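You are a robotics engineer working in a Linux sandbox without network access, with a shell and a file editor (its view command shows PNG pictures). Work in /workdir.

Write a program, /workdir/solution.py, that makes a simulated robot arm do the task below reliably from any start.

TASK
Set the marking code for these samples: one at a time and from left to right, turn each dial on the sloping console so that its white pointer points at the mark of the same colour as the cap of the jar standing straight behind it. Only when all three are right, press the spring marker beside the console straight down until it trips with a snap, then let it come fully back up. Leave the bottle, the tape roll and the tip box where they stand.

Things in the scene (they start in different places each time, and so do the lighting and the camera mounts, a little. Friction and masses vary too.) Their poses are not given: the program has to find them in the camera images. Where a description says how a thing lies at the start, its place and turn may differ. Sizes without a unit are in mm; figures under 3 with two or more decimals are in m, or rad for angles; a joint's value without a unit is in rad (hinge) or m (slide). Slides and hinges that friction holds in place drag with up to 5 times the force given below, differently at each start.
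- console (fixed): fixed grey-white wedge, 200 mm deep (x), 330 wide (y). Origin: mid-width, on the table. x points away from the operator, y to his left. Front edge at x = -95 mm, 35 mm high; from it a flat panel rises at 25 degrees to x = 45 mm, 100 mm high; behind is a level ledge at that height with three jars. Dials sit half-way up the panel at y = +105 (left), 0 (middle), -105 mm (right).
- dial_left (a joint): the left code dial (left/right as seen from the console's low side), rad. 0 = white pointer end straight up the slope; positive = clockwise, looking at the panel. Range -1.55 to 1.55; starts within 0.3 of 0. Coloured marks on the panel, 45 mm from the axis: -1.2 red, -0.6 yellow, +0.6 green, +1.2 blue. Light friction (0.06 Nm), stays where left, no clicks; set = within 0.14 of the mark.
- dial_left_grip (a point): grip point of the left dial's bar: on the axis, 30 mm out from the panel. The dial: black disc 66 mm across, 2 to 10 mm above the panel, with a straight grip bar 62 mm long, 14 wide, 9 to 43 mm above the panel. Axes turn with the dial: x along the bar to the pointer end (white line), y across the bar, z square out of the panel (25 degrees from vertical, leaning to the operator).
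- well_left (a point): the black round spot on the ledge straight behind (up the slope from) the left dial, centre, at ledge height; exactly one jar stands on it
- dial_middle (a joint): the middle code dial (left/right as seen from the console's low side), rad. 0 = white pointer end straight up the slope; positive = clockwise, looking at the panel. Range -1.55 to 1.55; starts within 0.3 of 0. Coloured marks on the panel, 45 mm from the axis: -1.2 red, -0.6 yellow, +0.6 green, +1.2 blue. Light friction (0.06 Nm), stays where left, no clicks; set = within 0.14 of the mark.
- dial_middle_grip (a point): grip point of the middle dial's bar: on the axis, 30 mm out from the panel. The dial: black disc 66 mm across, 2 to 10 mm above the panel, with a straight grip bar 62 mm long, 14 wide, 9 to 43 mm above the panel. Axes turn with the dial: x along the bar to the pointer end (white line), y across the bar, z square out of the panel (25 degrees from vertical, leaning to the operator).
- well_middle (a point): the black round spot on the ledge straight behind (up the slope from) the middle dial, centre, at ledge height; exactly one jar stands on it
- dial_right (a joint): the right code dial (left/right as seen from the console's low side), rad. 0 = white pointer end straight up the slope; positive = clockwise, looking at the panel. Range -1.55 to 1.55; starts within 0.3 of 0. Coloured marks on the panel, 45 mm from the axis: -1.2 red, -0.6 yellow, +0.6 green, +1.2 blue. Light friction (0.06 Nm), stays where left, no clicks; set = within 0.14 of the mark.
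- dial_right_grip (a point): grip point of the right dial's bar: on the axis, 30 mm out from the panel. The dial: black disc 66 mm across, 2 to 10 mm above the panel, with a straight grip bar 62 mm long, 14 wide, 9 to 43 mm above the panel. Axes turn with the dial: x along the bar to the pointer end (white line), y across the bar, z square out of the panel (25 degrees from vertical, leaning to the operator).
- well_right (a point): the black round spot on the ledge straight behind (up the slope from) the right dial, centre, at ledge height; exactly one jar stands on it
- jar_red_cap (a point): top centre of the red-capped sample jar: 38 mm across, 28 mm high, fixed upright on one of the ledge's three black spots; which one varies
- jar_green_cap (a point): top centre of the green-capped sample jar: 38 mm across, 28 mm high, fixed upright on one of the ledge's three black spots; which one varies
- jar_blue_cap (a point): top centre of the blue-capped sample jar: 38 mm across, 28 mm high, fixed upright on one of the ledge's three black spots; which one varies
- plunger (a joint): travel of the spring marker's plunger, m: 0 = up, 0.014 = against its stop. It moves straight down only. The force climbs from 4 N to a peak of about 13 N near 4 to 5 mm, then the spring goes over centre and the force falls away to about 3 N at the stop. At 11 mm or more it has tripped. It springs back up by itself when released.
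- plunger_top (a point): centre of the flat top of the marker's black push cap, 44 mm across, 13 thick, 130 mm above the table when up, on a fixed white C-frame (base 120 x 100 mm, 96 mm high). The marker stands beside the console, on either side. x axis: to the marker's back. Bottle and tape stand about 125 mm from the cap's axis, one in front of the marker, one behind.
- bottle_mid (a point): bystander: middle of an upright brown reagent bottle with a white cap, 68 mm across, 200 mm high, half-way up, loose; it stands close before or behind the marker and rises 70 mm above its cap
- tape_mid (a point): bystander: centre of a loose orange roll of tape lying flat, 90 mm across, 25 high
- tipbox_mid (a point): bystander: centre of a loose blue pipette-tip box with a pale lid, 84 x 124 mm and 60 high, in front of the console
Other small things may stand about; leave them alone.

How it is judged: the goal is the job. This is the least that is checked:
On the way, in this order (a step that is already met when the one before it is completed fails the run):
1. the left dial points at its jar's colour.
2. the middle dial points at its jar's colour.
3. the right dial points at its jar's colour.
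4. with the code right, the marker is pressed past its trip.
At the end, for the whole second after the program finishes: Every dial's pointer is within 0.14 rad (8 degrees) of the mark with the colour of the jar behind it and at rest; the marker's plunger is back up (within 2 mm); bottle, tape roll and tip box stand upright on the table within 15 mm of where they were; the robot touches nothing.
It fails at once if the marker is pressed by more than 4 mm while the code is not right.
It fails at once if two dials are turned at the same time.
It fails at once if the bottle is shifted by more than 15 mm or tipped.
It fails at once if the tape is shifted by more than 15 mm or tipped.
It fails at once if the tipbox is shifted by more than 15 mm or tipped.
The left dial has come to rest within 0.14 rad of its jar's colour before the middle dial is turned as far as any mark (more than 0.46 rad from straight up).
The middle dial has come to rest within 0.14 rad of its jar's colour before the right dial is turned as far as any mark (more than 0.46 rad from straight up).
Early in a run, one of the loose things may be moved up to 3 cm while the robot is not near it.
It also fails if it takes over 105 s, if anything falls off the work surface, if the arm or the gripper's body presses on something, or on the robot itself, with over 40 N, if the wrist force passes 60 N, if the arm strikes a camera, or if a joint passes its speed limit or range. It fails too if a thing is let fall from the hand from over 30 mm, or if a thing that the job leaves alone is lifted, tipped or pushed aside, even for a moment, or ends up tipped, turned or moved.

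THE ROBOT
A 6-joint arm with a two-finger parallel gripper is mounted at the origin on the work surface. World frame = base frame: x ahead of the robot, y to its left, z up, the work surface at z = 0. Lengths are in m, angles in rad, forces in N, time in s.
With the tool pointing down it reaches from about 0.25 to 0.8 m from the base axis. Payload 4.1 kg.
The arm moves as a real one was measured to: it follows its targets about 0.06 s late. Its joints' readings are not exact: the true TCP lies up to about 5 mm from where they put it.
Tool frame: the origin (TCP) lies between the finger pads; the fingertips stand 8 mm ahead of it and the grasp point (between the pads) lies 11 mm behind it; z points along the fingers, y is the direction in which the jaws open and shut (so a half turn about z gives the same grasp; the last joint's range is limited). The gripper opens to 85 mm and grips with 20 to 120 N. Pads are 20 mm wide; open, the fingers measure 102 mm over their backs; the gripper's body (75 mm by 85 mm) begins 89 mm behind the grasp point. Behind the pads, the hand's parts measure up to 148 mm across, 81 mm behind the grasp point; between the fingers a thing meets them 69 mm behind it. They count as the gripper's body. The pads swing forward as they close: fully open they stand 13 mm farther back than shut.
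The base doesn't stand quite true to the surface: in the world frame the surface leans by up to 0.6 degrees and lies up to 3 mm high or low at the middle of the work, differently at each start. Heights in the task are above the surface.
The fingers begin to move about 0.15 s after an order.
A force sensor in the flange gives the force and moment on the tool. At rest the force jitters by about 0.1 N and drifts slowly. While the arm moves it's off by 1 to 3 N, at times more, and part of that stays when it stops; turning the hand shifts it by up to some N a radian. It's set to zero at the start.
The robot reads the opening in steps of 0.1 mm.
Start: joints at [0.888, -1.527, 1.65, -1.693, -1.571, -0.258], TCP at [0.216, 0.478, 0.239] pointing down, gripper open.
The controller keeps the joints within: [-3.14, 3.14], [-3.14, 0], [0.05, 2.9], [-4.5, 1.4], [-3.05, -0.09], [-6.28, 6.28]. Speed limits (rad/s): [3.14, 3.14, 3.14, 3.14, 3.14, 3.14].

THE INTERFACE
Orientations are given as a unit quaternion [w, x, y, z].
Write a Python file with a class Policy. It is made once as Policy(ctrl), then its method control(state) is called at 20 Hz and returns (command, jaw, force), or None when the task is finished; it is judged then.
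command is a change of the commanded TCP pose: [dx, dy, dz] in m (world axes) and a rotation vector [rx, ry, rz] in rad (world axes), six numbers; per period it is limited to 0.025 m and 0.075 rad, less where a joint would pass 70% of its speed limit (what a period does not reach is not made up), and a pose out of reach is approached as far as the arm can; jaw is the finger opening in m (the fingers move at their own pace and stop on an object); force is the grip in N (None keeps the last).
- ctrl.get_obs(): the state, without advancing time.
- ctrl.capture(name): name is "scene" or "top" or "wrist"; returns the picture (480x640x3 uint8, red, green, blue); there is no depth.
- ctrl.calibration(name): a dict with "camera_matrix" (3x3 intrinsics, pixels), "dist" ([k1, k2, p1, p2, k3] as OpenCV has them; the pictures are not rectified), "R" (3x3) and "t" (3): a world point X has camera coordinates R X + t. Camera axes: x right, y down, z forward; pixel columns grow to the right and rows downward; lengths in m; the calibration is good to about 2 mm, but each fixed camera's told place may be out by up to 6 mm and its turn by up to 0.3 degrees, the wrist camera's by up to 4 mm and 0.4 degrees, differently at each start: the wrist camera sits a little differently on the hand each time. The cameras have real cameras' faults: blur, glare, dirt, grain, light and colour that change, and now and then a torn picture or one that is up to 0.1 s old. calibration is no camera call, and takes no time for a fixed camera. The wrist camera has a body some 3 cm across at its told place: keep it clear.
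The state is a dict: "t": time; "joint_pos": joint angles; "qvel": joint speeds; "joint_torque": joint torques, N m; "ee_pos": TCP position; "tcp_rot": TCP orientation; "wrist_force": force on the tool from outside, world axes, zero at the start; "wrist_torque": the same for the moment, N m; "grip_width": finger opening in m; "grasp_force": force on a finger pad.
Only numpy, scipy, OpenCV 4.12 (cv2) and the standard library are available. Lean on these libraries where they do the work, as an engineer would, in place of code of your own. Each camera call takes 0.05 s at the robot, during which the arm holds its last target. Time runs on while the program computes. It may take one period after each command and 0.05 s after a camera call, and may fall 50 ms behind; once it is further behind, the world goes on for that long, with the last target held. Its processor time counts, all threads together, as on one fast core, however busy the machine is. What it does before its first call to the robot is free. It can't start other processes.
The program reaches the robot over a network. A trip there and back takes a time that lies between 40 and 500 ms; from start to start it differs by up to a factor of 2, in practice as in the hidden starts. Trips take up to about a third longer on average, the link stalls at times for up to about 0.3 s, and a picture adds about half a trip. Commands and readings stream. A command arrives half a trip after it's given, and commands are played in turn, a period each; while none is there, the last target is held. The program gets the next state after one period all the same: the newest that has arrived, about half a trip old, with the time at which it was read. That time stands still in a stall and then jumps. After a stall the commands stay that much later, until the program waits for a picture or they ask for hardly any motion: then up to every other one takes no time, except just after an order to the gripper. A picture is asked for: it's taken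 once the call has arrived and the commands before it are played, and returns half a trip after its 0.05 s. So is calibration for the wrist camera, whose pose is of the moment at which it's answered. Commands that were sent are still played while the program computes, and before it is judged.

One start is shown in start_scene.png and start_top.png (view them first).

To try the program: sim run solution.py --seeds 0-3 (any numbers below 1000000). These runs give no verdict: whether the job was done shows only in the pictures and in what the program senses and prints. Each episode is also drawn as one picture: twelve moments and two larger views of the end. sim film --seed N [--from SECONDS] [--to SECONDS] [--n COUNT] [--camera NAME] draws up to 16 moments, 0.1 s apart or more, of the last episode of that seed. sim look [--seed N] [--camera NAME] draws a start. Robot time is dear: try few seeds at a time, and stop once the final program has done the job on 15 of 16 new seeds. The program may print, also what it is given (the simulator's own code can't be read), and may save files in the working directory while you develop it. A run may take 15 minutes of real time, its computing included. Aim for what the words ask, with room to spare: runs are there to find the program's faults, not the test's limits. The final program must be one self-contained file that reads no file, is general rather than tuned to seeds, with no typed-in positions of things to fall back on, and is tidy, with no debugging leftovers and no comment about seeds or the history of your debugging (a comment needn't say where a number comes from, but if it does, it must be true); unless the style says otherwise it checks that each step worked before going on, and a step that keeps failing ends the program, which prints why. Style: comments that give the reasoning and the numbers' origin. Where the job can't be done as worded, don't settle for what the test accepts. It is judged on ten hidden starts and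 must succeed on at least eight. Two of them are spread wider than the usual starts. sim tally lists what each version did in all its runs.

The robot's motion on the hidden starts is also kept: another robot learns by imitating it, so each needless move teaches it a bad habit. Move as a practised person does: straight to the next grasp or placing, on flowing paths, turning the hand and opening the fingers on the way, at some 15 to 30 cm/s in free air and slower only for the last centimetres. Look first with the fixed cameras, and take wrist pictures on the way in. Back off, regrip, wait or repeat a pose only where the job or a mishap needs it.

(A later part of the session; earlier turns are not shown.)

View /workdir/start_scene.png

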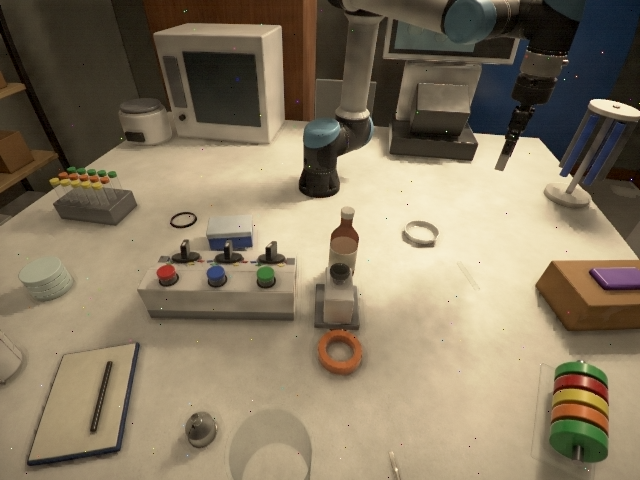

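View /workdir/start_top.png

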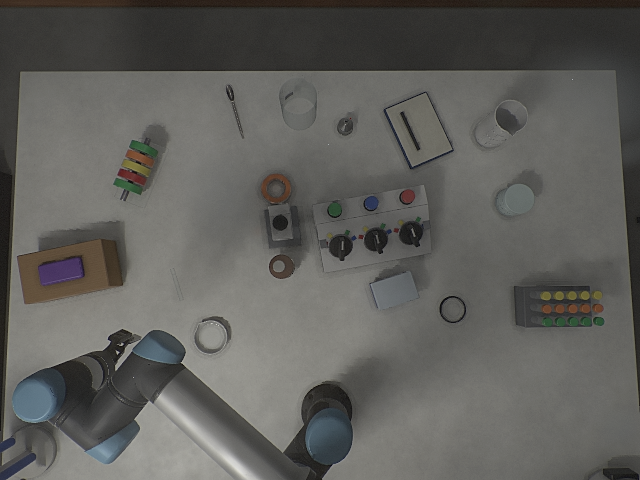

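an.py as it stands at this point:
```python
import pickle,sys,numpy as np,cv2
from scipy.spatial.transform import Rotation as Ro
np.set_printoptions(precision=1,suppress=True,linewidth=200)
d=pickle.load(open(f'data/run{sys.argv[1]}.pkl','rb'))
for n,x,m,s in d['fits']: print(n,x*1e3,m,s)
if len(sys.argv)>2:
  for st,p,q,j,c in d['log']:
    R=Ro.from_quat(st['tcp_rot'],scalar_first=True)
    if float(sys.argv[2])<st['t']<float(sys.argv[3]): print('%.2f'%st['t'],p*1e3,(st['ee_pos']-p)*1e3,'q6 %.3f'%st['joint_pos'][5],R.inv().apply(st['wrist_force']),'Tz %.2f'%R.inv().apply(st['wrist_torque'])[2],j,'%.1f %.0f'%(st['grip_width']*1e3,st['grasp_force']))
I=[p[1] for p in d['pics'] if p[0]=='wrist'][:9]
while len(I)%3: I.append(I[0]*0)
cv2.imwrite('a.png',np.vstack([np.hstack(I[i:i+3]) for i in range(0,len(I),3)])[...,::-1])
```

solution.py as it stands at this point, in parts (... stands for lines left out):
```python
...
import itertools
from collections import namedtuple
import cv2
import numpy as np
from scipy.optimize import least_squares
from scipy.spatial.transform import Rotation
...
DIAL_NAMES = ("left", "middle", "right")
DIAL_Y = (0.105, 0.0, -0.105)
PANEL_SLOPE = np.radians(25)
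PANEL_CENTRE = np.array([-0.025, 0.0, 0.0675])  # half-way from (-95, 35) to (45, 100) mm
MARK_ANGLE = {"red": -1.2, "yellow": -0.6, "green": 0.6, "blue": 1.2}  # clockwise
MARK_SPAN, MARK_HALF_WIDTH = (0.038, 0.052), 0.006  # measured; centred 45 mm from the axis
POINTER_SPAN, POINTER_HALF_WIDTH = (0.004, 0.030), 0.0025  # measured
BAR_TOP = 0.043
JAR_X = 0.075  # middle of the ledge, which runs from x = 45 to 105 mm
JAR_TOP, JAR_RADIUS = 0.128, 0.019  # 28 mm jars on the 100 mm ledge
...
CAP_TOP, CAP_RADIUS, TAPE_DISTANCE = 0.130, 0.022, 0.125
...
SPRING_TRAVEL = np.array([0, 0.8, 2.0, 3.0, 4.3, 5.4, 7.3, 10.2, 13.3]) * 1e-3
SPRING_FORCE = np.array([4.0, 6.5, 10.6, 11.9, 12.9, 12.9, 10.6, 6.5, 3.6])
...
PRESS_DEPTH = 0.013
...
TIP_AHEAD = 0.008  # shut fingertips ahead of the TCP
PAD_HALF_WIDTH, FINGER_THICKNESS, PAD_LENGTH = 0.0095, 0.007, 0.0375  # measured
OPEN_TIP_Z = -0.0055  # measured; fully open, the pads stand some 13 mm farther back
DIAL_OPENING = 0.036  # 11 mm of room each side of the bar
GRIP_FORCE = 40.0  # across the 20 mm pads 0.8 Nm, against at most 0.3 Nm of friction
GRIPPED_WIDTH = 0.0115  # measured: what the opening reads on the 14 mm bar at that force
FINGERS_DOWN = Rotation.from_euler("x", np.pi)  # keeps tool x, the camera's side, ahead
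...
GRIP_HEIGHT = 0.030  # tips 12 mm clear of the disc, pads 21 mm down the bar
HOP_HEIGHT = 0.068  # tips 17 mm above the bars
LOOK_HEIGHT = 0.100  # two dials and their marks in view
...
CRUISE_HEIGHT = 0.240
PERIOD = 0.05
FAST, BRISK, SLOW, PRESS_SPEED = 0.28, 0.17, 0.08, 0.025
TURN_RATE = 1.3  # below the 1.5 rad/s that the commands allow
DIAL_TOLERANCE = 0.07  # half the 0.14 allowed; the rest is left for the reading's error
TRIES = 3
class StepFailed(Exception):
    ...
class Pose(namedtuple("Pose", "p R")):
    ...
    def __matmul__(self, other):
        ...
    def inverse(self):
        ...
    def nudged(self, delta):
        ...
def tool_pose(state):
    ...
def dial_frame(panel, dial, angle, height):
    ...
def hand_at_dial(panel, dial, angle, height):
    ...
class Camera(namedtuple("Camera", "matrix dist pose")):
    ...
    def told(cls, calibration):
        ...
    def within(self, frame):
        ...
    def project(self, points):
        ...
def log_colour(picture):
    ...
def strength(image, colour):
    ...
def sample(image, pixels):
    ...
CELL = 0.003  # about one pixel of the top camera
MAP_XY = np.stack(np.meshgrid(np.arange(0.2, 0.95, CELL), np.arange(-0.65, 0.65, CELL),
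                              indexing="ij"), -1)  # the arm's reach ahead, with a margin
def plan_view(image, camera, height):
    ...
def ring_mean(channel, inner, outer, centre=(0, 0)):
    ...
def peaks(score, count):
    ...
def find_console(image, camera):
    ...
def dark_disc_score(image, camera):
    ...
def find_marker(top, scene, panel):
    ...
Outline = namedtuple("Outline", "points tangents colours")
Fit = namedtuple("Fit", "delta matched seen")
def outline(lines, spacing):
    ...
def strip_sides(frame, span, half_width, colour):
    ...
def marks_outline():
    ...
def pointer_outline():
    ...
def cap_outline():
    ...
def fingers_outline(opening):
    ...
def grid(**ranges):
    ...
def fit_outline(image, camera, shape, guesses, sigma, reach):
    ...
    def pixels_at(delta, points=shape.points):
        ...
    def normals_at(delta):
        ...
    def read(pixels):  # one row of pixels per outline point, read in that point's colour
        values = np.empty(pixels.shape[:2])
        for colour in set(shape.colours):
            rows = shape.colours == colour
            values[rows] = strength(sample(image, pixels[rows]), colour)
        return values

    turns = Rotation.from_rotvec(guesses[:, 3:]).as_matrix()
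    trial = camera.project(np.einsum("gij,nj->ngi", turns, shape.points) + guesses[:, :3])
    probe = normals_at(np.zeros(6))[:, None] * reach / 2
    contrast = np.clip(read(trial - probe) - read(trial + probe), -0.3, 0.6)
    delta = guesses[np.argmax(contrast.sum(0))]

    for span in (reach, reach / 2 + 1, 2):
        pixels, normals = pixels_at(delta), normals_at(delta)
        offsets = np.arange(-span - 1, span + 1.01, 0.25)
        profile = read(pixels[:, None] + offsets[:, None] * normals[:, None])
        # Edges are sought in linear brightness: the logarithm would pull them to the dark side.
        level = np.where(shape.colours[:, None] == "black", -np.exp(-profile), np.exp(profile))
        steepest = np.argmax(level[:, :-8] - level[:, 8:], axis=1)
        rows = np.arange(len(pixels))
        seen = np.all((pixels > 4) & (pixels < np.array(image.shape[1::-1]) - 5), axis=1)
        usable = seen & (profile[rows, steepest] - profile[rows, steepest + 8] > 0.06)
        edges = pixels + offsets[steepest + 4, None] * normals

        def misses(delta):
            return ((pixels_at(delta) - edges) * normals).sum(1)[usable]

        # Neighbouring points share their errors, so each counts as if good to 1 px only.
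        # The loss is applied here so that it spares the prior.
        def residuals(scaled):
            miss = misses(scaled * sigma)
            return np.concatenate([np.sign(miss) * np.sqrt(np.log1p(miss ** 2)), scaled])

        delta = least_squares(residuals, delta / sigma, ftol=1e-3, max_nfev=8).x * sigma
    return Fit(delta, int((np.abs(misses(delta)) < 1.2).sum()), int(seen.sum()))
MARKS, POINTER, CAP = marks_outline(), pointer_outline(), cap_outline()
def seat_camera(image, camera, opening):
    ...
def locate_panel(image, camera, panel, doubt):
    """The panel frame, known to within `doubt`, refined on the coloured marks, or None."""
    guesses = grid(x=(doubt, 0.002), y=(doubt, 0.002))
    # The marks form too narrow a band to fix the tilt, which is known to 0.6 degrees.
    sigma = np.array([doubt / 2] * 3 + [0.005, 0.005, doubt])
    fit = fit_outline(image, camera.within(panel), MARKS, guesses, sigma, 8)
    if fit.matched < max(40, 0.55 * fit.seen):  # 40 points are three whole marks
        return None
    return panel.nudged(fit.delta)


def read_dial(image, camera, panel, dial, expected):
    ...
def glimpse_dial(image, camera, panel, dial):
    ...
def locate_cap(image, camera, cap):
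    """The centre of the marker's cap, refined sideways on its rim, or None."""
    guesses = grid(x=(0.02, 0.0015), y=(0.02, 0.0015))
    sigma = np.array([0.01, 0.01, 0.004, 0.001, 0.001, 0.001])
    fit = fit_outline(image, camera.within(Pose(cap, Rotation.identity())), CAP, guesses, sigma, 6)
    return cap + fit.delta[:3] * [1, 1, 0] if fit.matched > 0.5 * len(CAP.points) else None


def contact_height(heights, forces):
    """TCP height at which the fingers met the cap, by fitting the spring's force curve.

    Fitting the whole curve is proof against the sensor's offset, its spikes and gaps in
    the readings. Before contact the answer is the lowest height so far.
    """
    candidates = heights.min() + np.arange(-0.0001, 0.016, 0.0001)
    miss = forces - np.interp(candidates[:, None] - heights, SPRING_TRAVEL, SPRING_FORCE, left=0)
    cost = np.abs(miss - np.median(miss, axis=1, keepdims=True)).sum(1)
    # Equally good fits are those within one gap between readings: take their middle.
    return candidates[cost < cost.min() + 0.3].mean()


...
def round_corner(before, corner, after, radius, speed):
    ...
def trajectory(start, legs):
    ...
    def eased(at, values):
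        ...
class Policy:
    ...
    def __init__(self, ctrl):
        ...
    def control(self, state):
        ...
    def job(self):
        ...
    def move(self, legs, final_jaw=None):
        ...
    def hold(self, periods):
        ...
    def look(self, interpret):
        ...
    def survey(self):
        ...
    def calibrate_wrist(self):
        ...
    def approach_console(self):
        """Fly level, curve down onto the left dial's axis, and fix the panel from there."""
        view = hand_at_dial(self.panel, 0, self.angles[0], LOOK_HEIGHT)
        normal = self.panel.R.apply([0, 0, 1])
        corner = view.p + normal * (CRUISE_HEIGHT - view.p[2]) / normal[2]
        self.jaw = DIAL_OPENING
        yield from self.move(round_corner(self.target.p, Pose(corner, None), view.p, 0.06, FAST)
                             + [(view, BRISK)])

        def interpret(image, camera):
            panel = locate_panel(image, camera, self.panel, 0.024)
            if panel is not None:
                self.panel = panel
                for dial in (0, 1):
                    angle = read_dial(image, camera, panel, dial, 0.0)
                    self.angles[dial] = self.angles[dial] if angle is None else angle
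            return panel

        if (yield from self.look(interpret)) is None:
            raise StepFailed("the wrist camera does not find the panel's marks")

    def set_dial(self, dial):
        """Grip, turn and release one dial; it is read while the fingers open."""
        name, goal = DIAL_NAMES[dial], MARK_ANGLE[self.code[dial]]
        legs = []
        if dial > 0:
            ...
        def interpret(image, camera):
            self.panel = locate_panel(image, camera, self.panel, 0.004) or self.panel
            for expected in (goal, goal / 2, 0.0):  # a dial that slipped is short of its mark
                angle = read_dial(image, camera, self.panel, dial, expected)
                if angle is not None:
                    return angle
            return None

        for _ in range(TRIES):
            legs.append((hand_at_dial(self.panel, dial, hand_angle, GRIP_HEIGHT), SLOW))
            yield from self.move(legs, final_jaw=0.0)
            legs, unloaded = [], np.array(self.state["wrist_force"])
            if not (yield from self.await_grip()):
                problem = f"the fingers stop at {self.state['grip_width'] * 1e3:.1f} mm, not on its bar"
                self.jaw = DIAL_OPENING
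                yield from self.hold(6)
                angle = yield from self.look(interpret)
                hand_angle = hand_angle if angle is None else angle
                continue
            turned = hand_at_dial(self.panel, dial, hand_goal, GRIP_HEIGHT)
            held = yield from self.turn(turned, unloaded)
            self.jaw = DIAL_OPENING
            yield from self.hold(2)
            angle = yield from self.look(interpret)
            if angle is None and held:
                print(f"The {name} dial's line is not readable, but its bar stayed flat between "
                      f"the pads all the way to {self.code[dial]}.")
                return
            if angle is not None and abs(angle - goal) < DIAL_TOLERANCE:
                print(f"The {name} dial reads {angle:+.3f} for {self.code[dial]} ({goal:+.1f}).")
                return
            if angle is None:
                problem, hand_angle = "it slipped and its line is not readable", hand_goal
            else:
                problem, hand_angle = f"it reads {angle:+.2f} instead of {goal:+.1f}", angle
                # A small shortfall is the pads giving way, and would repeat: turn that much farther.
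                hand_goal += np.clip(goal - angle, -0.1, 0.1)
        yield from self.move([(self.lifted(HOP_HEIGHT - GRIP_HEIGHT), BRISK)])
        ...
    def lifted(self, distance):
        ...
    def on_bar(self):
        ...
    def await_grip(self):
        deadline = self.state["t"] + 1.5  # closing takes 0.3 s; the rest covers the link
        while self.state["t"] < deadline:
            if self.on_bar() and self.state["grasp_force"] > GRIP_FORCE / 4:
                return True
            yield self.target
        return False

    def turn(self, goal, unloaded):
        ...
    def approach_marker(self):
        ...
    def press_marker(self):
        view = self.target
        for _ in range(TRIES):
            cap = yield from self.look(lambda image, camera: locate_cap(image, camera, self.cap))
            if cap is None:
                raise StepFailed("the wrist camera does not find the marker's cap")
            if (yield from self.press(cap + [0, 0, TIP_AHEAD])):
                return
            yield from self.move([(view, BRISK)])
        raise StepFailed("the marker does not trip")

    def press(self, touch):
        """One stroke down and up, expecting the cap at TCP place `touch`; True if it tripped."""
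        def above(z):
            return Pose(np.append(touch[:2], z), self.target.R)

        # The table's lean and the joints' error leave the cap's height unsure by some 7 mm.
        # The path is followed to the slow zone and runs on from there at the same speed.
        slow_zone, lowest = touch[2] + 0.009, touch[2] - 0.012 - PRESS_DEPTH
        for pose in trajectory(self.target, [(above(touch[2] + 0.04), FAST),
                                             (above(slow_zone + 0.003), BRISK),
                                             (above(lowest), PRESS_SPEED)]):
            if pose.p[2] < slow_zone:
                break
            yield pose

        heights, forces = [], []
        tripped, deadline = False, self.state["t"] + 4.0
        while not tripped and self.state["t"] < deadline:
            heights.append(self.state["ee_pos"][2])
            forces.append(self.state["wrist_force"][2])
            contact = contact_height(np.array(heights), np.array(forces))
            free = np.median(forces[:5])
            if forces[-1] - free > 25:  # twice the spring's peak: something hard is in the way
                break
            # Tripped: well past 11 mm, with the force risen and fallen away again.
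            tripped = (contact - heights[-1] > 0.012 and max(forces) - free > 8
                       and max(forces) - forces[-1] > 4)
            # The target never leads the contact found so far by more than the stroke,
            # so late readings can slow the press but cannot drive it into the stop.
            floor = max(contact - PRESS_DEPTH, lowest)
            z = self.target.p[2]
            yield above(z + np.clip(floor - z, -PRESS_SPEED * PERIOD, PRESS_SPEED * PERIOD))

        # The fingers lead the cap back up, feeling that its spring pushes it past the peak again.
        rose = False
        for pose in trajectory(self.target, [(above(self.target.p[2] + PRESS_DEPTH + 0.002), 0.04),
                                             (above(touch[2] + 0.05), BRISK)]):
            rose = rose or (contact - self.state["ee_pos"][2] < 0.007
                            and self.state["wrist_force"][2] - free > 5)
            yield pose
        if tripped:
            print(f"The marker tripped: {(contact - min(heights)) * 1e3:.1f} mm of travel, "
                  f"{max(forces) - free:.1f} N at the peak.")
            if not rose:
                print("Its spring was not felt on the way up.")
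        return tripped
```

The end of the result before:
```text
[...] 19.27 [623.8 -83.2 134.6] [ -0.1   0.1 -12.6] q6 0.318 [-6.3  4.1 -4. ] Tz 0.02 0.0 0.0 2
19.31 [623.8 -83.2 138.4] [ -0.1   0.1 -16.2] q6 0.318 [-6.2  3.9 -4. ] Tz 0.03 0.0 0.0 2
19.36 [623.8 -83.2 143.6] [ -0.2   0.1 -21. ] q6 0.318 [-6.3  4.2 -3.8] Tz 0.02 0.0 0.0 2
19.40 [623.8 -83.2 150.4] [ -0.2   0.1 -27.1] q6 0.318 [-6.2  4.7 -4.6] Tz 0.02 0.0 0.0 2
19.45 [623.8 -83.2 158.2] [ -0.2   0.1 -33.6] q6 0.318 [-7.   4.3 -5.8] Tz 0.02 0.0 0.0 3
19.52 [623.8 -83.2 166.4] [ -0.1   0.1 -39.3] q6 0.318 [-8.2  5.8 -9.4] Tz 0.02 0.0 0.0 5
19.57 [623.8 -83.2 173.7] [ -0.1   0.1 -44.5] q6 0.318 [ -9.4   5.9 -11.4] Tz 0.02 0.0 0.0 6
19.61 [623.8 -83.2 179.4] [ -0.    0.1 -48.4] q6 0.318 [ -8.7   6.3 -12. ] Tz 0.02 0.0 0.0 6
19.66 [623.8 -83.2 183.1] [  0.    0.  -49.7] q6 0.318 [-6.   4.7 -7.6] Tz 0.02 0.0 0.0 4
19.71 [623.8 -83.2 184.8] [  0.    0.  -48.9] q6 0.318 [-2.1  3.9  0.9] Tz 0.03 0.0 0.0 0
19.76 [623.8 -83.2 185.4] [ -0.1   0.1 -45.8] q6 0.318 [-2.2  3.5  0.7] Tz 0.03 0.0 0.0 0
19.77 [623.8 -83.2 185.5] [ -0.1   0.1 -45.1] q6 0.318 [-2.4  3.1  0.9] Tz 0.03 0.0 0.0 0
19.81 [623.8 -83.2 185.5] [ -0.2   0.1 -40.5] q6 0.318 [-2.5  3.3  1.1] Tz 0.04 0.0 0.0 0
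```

```bash
cd /workdir; python3 an.py 7; python3 an.py 0;  python3 an.py 2 >/dev/null
```

View /workdir/a.png

View /workdir/pics/film_17_2.png

```text
fing [ 0.7 -1.1 -1.  -0.5  1.5 -2.8] 173 188
marks [-2.5 -4.5 -1.4  2.6  1.  -2.8] 126 126
ptr [   0.9    0.2   -0.    -0.     0.  -117.5] 40 40
ptr [  0.8   0.1   0.4  -0.    0.  183. ] 40 40
marks [ 1.1  0.2  1.  -1.6 -0.   3.1] 63 84
ptr [ 0.5 -0.4 -0.2 -0.   0.  -4.8] 40 40
marks [-1.   0.7 -0.2  3.8 -0.8 -2.8] 80 126
ptr [ 0.8  0.4  0.7  0.   0.  13.6] 40 40
marks [ 0.   0.3  0.1 -0.5  0.8 -4. ] 74 79
ptr [ 0.  0.  0.  0. -0.  0.] 29 40
cap [ 1.7 -1.4 -1.   0.   0.1 -0. ] 54 60
fing [-1.3  1.1 -1.5  5.5  0.5 -3.1] 185 188
marks [-1.6 -2.2  2.3 -0.5  0.9 -4.6] 126 126
ptr [  0.5   0.1  -0.1  -0.    0.  114.3] 40 40
ptr [ 0.  0. -0. -0.  0. -0.] 34 40
marks [ 0.2 -0.1 -0.2  0.9 -0.2 -0.9] 70 70
ptr [-0.1  0.6 -0.3 -0.   0.  -1.3] 40 40
marks [-0.6 -0.1 -0.5 -1.5  1.3  0. ] 109 124
ptr [ 0. -0. -0.  0.  0. -0.] 28 40
marks [-0.5  1.1  0.2 -1.   0.7 -2.5] 67 83
ptr [ 0.8  0.2  0.5 -0.   0.  15.9] 40 40
cap [ 1.2 -1.6 -8.5 -0.  -0.   0. ] 58 60
```

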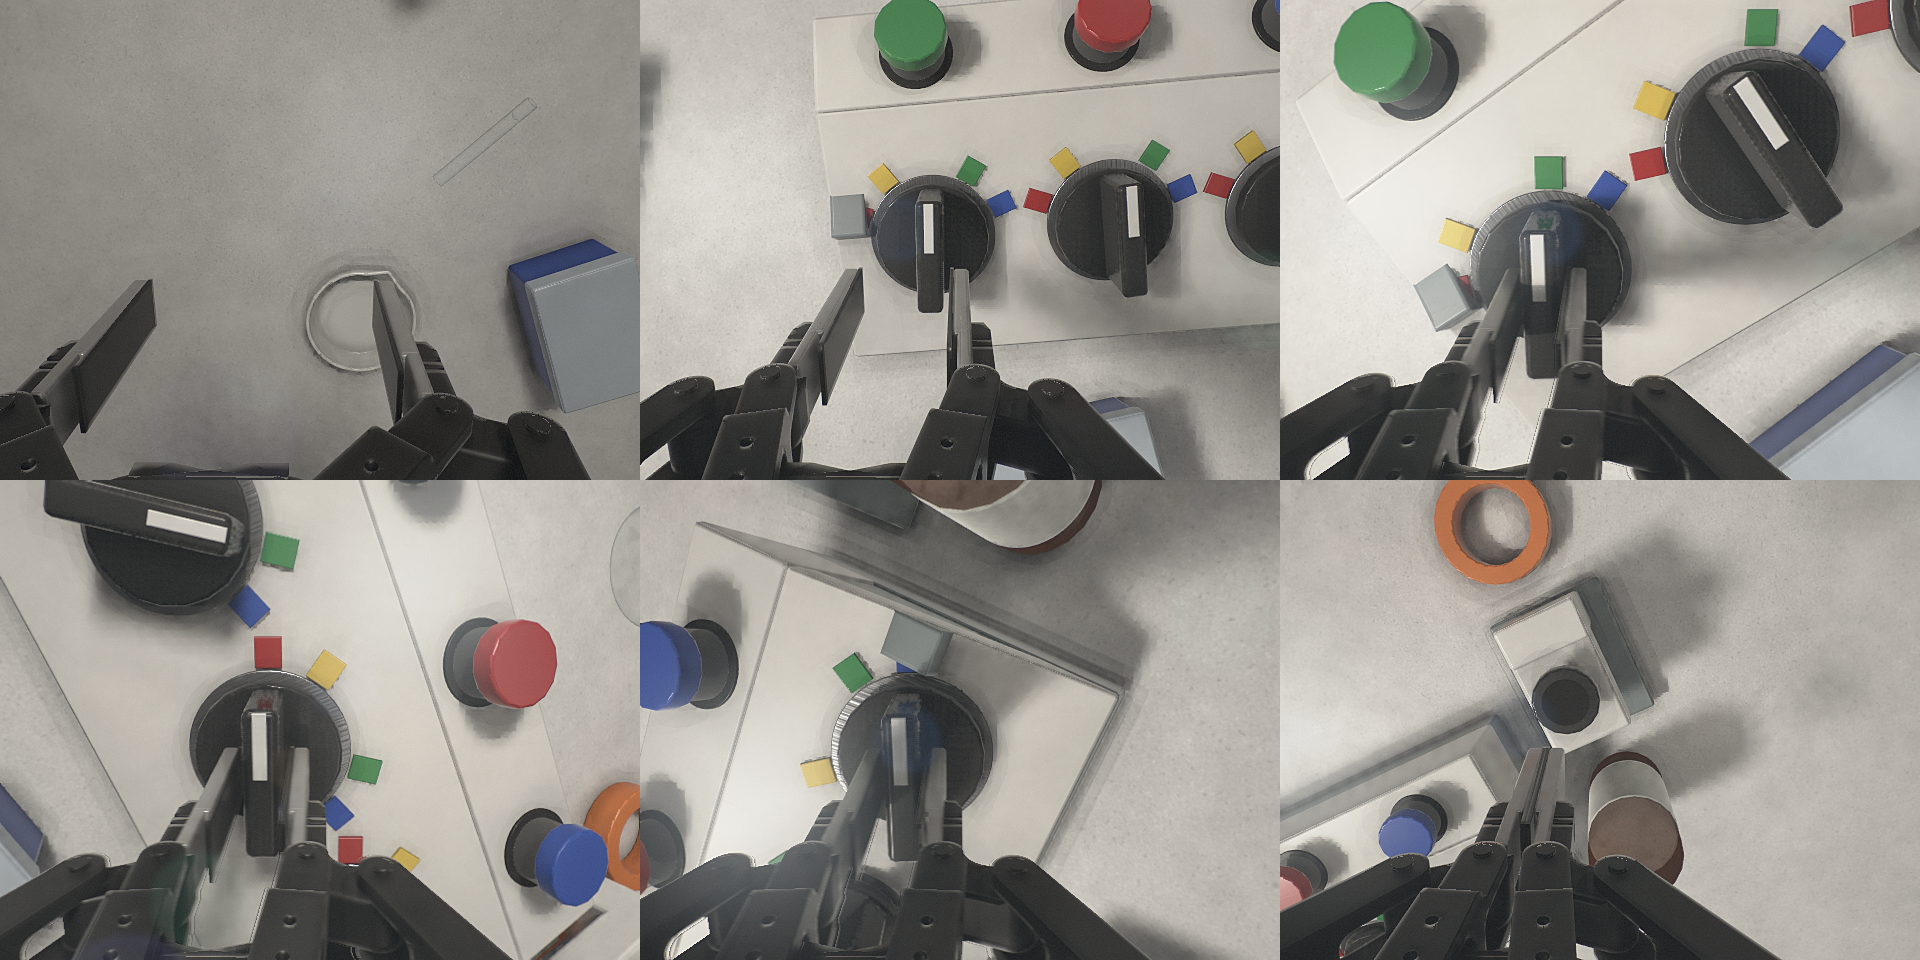

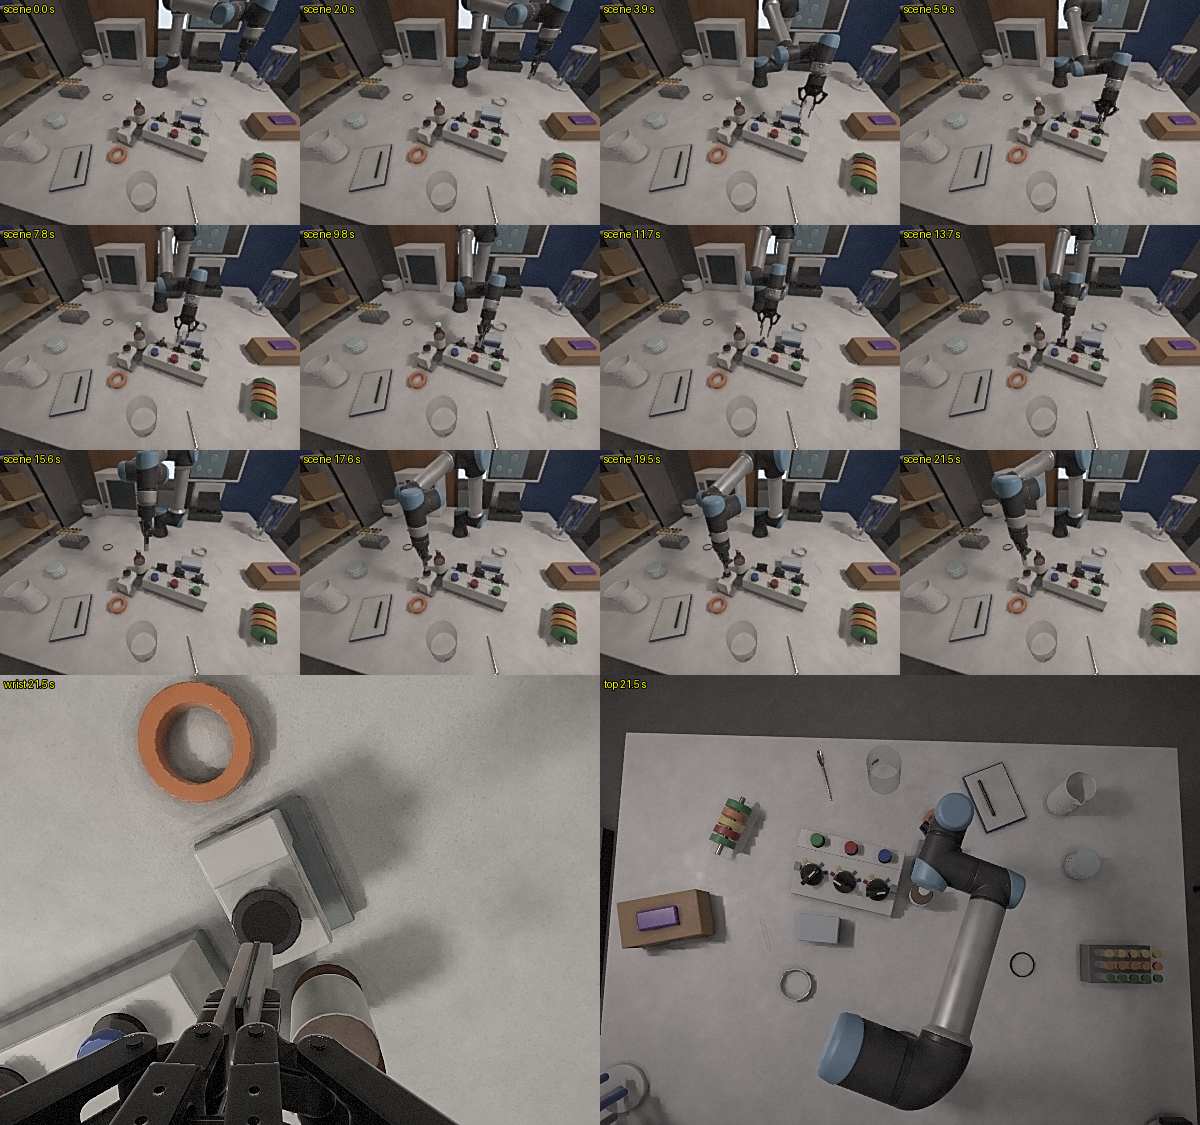

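```bash
cd /workdir; python3 - <<'E'
s=open('solution.py').read()
def rep(a,b):
    global s
    assert s.count(a)==1,a
    s=s.replace(a,b)
rep('''        def residuals(scaled):
            miss = misses(scaled * sigma)
            return np.concatenate([np.sign(miss) * np.sqrt(np.log1p(miss ** 2)), scaled])

        delta = least_squares(residuals, delta / sigma, ftol=1e-3, max_nfev=8).x * sigma
''','''        def residuals(step):
            miss = misses(delta + step * sigma)
            return np.append(np.sign(miss) * np.sqrt(np.log1p(miss ** 2)), delta / sigma + step)

        delta = delta + least_squares(residuals, np.zeros(6), ftol=1e-3, max_nfev=8).x * sigma
''')
rep("max(40, 0.55 * fit.seen):  # 40 points are three whole marks","max(40, 0.5 * fit.seen):  # 40 points are nearly three whole marks")
rep("grid(x=(0.02, 0.0015), y=(0.02, 0.0015))","grid(x=(0.03, 0.0015), y=(0.03, 0.0015))")
rep('''def contact_height(heights, forces):
    """TCP height at which the fingers met the cap, by fitting the spring's force curve.

    Fitting the whole curve is proof against the sensor's offset, its spikes and gaps in
    the readings. Before contact the answer is the lowest height so far.
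    """''','''def fit_spring(heights, forces):
    """(TCP height at which the fingers met the cap, force reading without load).

    Fitting the spring's whole force curve is proof against the sensor's offset, its spikes
    and gaps in the readings. Before contact the height is the lowest one so far.
    """''')
rep('''    cost = np.abs(miss - np.median(miss, axis=1, keepdims=True)).sum(1)
''','''    offsets = np.median(miss, axis=1)
    cost = np.abs(miss - offsets[:, None]).sum(1)
''')
rep('''    return candidates[cost < cost.min() + 0.3].mean()''','''    best = cost < cost.min() + 0.3
    return candidates[best].mean(), offsets[best].mean()''')
rep('''        if (yield from self.look(interpret)) is None:
            raise StepFailed("the wrist camera does not find the panel's marks")
''','''        if (yield from self.look(interpret)) is not None:
            return
        # Glare depends on the viewpoint, so try once from above the middle dial.
        yield from self.move([(hand_at_dial(self.panel, 1, self.angles[0], LOOK_HEIGHT), BRISK)])
        if (yield from self.look(interpret)) is None:
            raise StepFailed("the wrist camera does not find the panel's marks")
''')
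rep('''            if angle is None and held:
                print(f"The {name} dial's line is not readable, but its bar stayed flat between "
                      f"the pads all the way to {self.code[dial]}.")''','''            arrived = (tool_pose(self.state).R * turned.R.inv()).magnitude() < DIAL_TOLERANCE / 2
            if angle is None and held and arrived:
                print(f"The {name} dial's line is not readable, but the hand turned to "
                      f"{self.code[dial]} with the bar flat between its pads.")''')
rep('''                # A small shortfall is the pads giving way, and would repeat: turn that much farther.
                hand_goal += np.clip(goal - angle, -0.1, 0.1)
''','''                if abs(goal - angle) < 0.15:  # the pads gave way, and would again: allow for it
                    hand_goal += goal - angle
''')
rep("+ 1.5  # closing takes 0.3 s; the rest covers the link","+ 2.0  # closing takes 0.3 s; the rest covers a stalling link")
rep('''                raise StepFailed("the wrist camera does not find the marker's cap")
''','''                # The stroke is checked by feel, and ends above the marker's frame if it misses.
                print("The cap is not clear in the wrist picture: going by the fixed cameras.")
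                cap = self.cap
''')
a=s.index("        # The table's lean and the joints' error"); b=s.index("        # The fingers lead the cap back up")
s=s[:a]+'''        # The table's lean and the joints' error leave the cap's height unsure by up to 8 mm.
        highest, lowest = touch[2] + 0.008, touch[2] - 0.010 - PRESS_DEPTH
        heights, forces = [], []

        def feel():
            heights.append(self.state["ee_pos"][2])
            forces.append(self.state["wrist_force"][2])

        # The path is left once it has slowed down, and the stroke runs on at the same speed.
        for pose in trajectory(self.target, [(above(touch[2] + 0.04), FAST),
                                             (above(highest + 0.003), BRISK),
                                             (above(lowest), PRESS_SPEED)]):
            if pose.p[2] < highest:
                break
            feel()
            yield pose

        tripped, deadline = False, self.state["t"] + 3.5  # the longest stroke takes 1.3 s
        while not tripped and self.state["t"] < deadline:
            feel()
            contact, free = fit_spring(np.array(heights), np.array(forces))
            load = forces[-1] - free
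            peak = max(f for f, z in zip(forces, heights) if z < contact + 0.001) - free
            if load > 25:  # twice the spring's peak: something hard is in the way
                break
            # Tripped: well past 11 mm, with the force risen and fallen away again.
            tripped = contact - heights[-1] > 0.012 and peak > 8 and peak - load > 4
            # The target is never more than a stroke below where the cap can be at the highest,
            # so late readings can slow the press but cannot drive it into the stop.
            floor = max(min(contact, highest) - PRESS_DEPTH, lowest)
            z = self.target.p[2]
            yield above(z - np.clip(z - floor, 0, PRESS_SPEED * PERIOD))

'''+s[b:]
rep('''f"{max(forces) - free:.1f} N at the peak.")''','''f"{peak:.1f} N at the peak.")''')
open('solution.py','w').write(s)
E
mkdir -p looks; time (seq 100 179 | xargs -P4 -I{} sh -c 'sim look --seed {} --camera top >/dev/null; mv pics/look_{}.png looks/top{}.png'); ls looks | wc -l
cat > t5.py <<'E'
import solution as S
from solution import *
import pickle,glob
np.set_printoptions(precision=3,suppress=True,linewidth=200)
cam=Camera.told(pickle.load(open('data/s1.pkl','rb'))['top_cal'])
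O=[]
for f in sorted(glob.glob('looks/top*.png')):
    im=cv2.imread(f); top=(log_colour(im[...,::-1]),cam); r=find_console(*top)
    if r is None: print(f,'NO CONSOLE');continue
    m=find_marker(top,top,r[0])
    if m is None: print(f,'NO MARKER');continue
    D=dark_disc_score(*top); i=np.argmin(np.linalg.norm(MAP_XY-m[0],axis=-1))
    hue=np.clip(strength(plan_view(*top,0.02),"orange"),0,0.4); tp=peaks(ring_mean(hue, 0.031, 0.044) - ring_mean(hue, 0, 0.022) - ring_mean(hue, 0.052, 0.062),1)[0]
    b=m[0]+(m[0]-tp[0])/np.linalg.norm(m[0]-tp[0])*.125; H=Rotation.from_euler('z',r[0].R.as_euler('ZYX')[0])
    print(f[9:12],r[0].p[:2],'yaw %.2f'%r[0].R.as_euler('ZYX')[0],m[0],'disc %.2f tape %.2f d %.3f'%(D.ravel()[i],tp[1],np.linalg.norm(tp[0]-m[0])),H.inv().apply(np.r_[b,0]-r[0].p)[:2])
    for p in [np.r_[m[0],.13]]+[dial_frame(r[0],k,0,.03).p for k in range(3)]: cv2.circle(im,tuple(cam.project(p).round().astype(int).tolist()),3,(255,0,255),-1)
    O.append(cv2.resize(im[70:310,150:520],None,fx=.65,fy=.65,interpolation=cv2.INTER_AREA))
while len(O)%8:O.append(O[0]*0)
cv2.imwrite('b.png',np.vstack([np.hstack(O[i:i+8]) for i in range(0,len(O),8)]))
E
python3 t5.py
```

View /workdir/b.png

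```text
0
mv: cannot stat 'pics/look_100.png': No such file or directory
mv: cannot stat 'pics/look_101.png': No such file or directory
mv: cannot stat 'pics/look_102.png': No such file or directory
mv: cannot stat 'pics/look_103.png': No such file or directory
mv: cannot stat 'pics/look_104.png': No such file or directory
mv: cannot stat 'pics/look_105.png': No such file or directory
mv: cannot stat 'pics/look_106.png': No such file or directory
mv: cannot stat 'pics/look_107.png': No such file or directory
mv: cannot stat 'pics/look_108.png': No such file or directory
mv: cannot stat 'pics/look_109.png': No such file or directory
mv: cannot stat 'pics/look_110.png': No such file or directory
mv: cannot stat 'pics/look_111.png': No such file or directory
mv: cannot stat 'pics/look_112.png': No such file or directory
mv: cannot stat 'pics/look_114.png': No such file or directory
mv: cannot stat 'pics/look_115.png': No such file or directory
mv: cannot stat 'pics/look_113.png': No such file or directory
mv: cannot stat 'pics/look_117.png': No such file or directory
mv: cannot stat 'pics/look_116.png': No such file or directory
mv: cannot stat 'pics/look_118.png': No such file or directory
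mv: cannot stat 'pics/look_119.png': No such file or directory
mv: cannot stat 'pics/look_121.png': No such file or directory
mv: cannot stat 'pics/look_120.png': No such file or directory
mv: cannot stat 'pics/look_122.png': No such file or directory
mv: cannot stat 'pics/look_123.png': No such file or directory
mv: cannot stat 'pics/look_124.png': No such file or directory
mv: cannot stat 'pics/look_125.png': No such file or directory
mv: cannot stat 'pics/look_126.png': No such file or directory
mv: cannot stat 'pics/look_127.png': No such file or directory
mv: cannot stat 'pics/look_128.png': No such file or directory
mv: cannot stat 'pics/look_129.png': No such file or directory
mv: cannot stat 'pics/look_130.png': No such file or directory
mv: cannot stat 'pics/look_131.png': No such file or directory
mv: cannot stat 'pics/look_132.png': No such file or directory
mv: cannot stat 'pics/look_134.png': No such file or directory
mv: cannot stat 'pics/look_133.png': No such file or directory
mv: cannot stat 'pics/look_135.png': No such file or directory
mv: cannot stat 'pics/look_138.png': No such file or directory
mv: cannot stat 'pics/look_136.png': No such file or directory
mv: cannot stat 'pics/look_137.png': No such file or directory
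mv: cannot stat 'pics/look_139.png': No such file or directory
mv: cannot stat 'pics/look_140.png': No such file or directory
mv: cannot stat 'pics/look_141.png': No such file or directory
mv: cannot stat 'pics/look_143.png': No such file or directory
mv: cannot stat 'pics/look_142.png': No such file or directory
mv: cannot stat 'pics/look_144.png': No such file or directory
mv: cannot stat 'pics/look_147.png': No such file or directory
mv: cannot stat 'pics/look_146.png': No such file or directory
mv: cannot stat 'pics/look_145.png': No such file or directory
mv: cannot stat 'pics/look_148.png': No such file or directory
mv: cannot stat 'pics/look_149.png': No such file or directory
mv: cannot stat 'pics/look_151.png': No such file or directory
mv: cannot stat 'pics/look_150.png': No such file or directory
mv: cannot stat 'pics/look_154.png': No such file or directory
mv: cannot stat 'pics/look_152.png': No such file or directory
mv: cannot stat 'pics/look_153.png': No such file or directory
mv: cannot stat 'pics/look_155.png': No such file or directory
mv: cannot stat 'pics/look_157.png': No such file or directory
mv: cannot stat 'pics/look_156.png': No such file or directory
mv: cannot stat 'pics/look_158.png': No such file or directory
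mv: cannot stat 'pics/look_159.png': No such file or directory
mv: cannot stat 'pics/look_160.png': No such file or directory
mv: cannot stat 'pics/look_162.png': No such file or directory
mv: cannot stat 'pics/look_161.png': No such file or directory
mv: cannot stat 'pics/look_163.png': No such file or directory
mv: cannot stat 'pics/look_166.png': No such file or directory
mv: cannot stat 'pics/look_164.png': No such file or directory
mv: cannot stat 'pics/look_167.png': No such file or directory
mv: cannot stat 'pics/look_165.png': No such file or directory
mv: cannot stat 'pics/look_168.png': No such file or directory
mv: cannot stat 'pics/look_171.png': No such file or directory
mv: cannot stat 'pics/look_169.png': No such file or directory
mv: cannot stat 'pics/look_170.png': No such file or directory
mv: cannot stat 'pics/look_172.png': No such file or directory
mv: cannot stat 'pics/look_174.png': No such file or directory
mv: cannot stat 'pics/look_173.png': No such file or directory
mv: cannot stat 'pics/look_175.png': No such file or directory
mv: cannot stat 'pics/look_178.png': No such file or directory
mv: cannot stat 'pics/look_176.png': No such file or directory
mv: cannot stat 'pics/look_177.png': No such file or directory
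mv: cannot stat 'pics/look_179.png': No such file or directory

real	3m7.324s
user	0m5.087s
sys	0m1.415s
Traceback (most recent call last):
  File "/workdir/t5.py", line 19, in <module>
    cv2.imwrite('b.png',np.vstack([np.hstack(O[i:i+8]) for i in range(0,len(O),8)]))
                        ~~~~~~~~~^^^^^^^^^^^^^^^^^^^^^^^^^^^^^^^^^^^^^^^^^^^^^^^^^^
ValueError: need at least one array to concatenate
```

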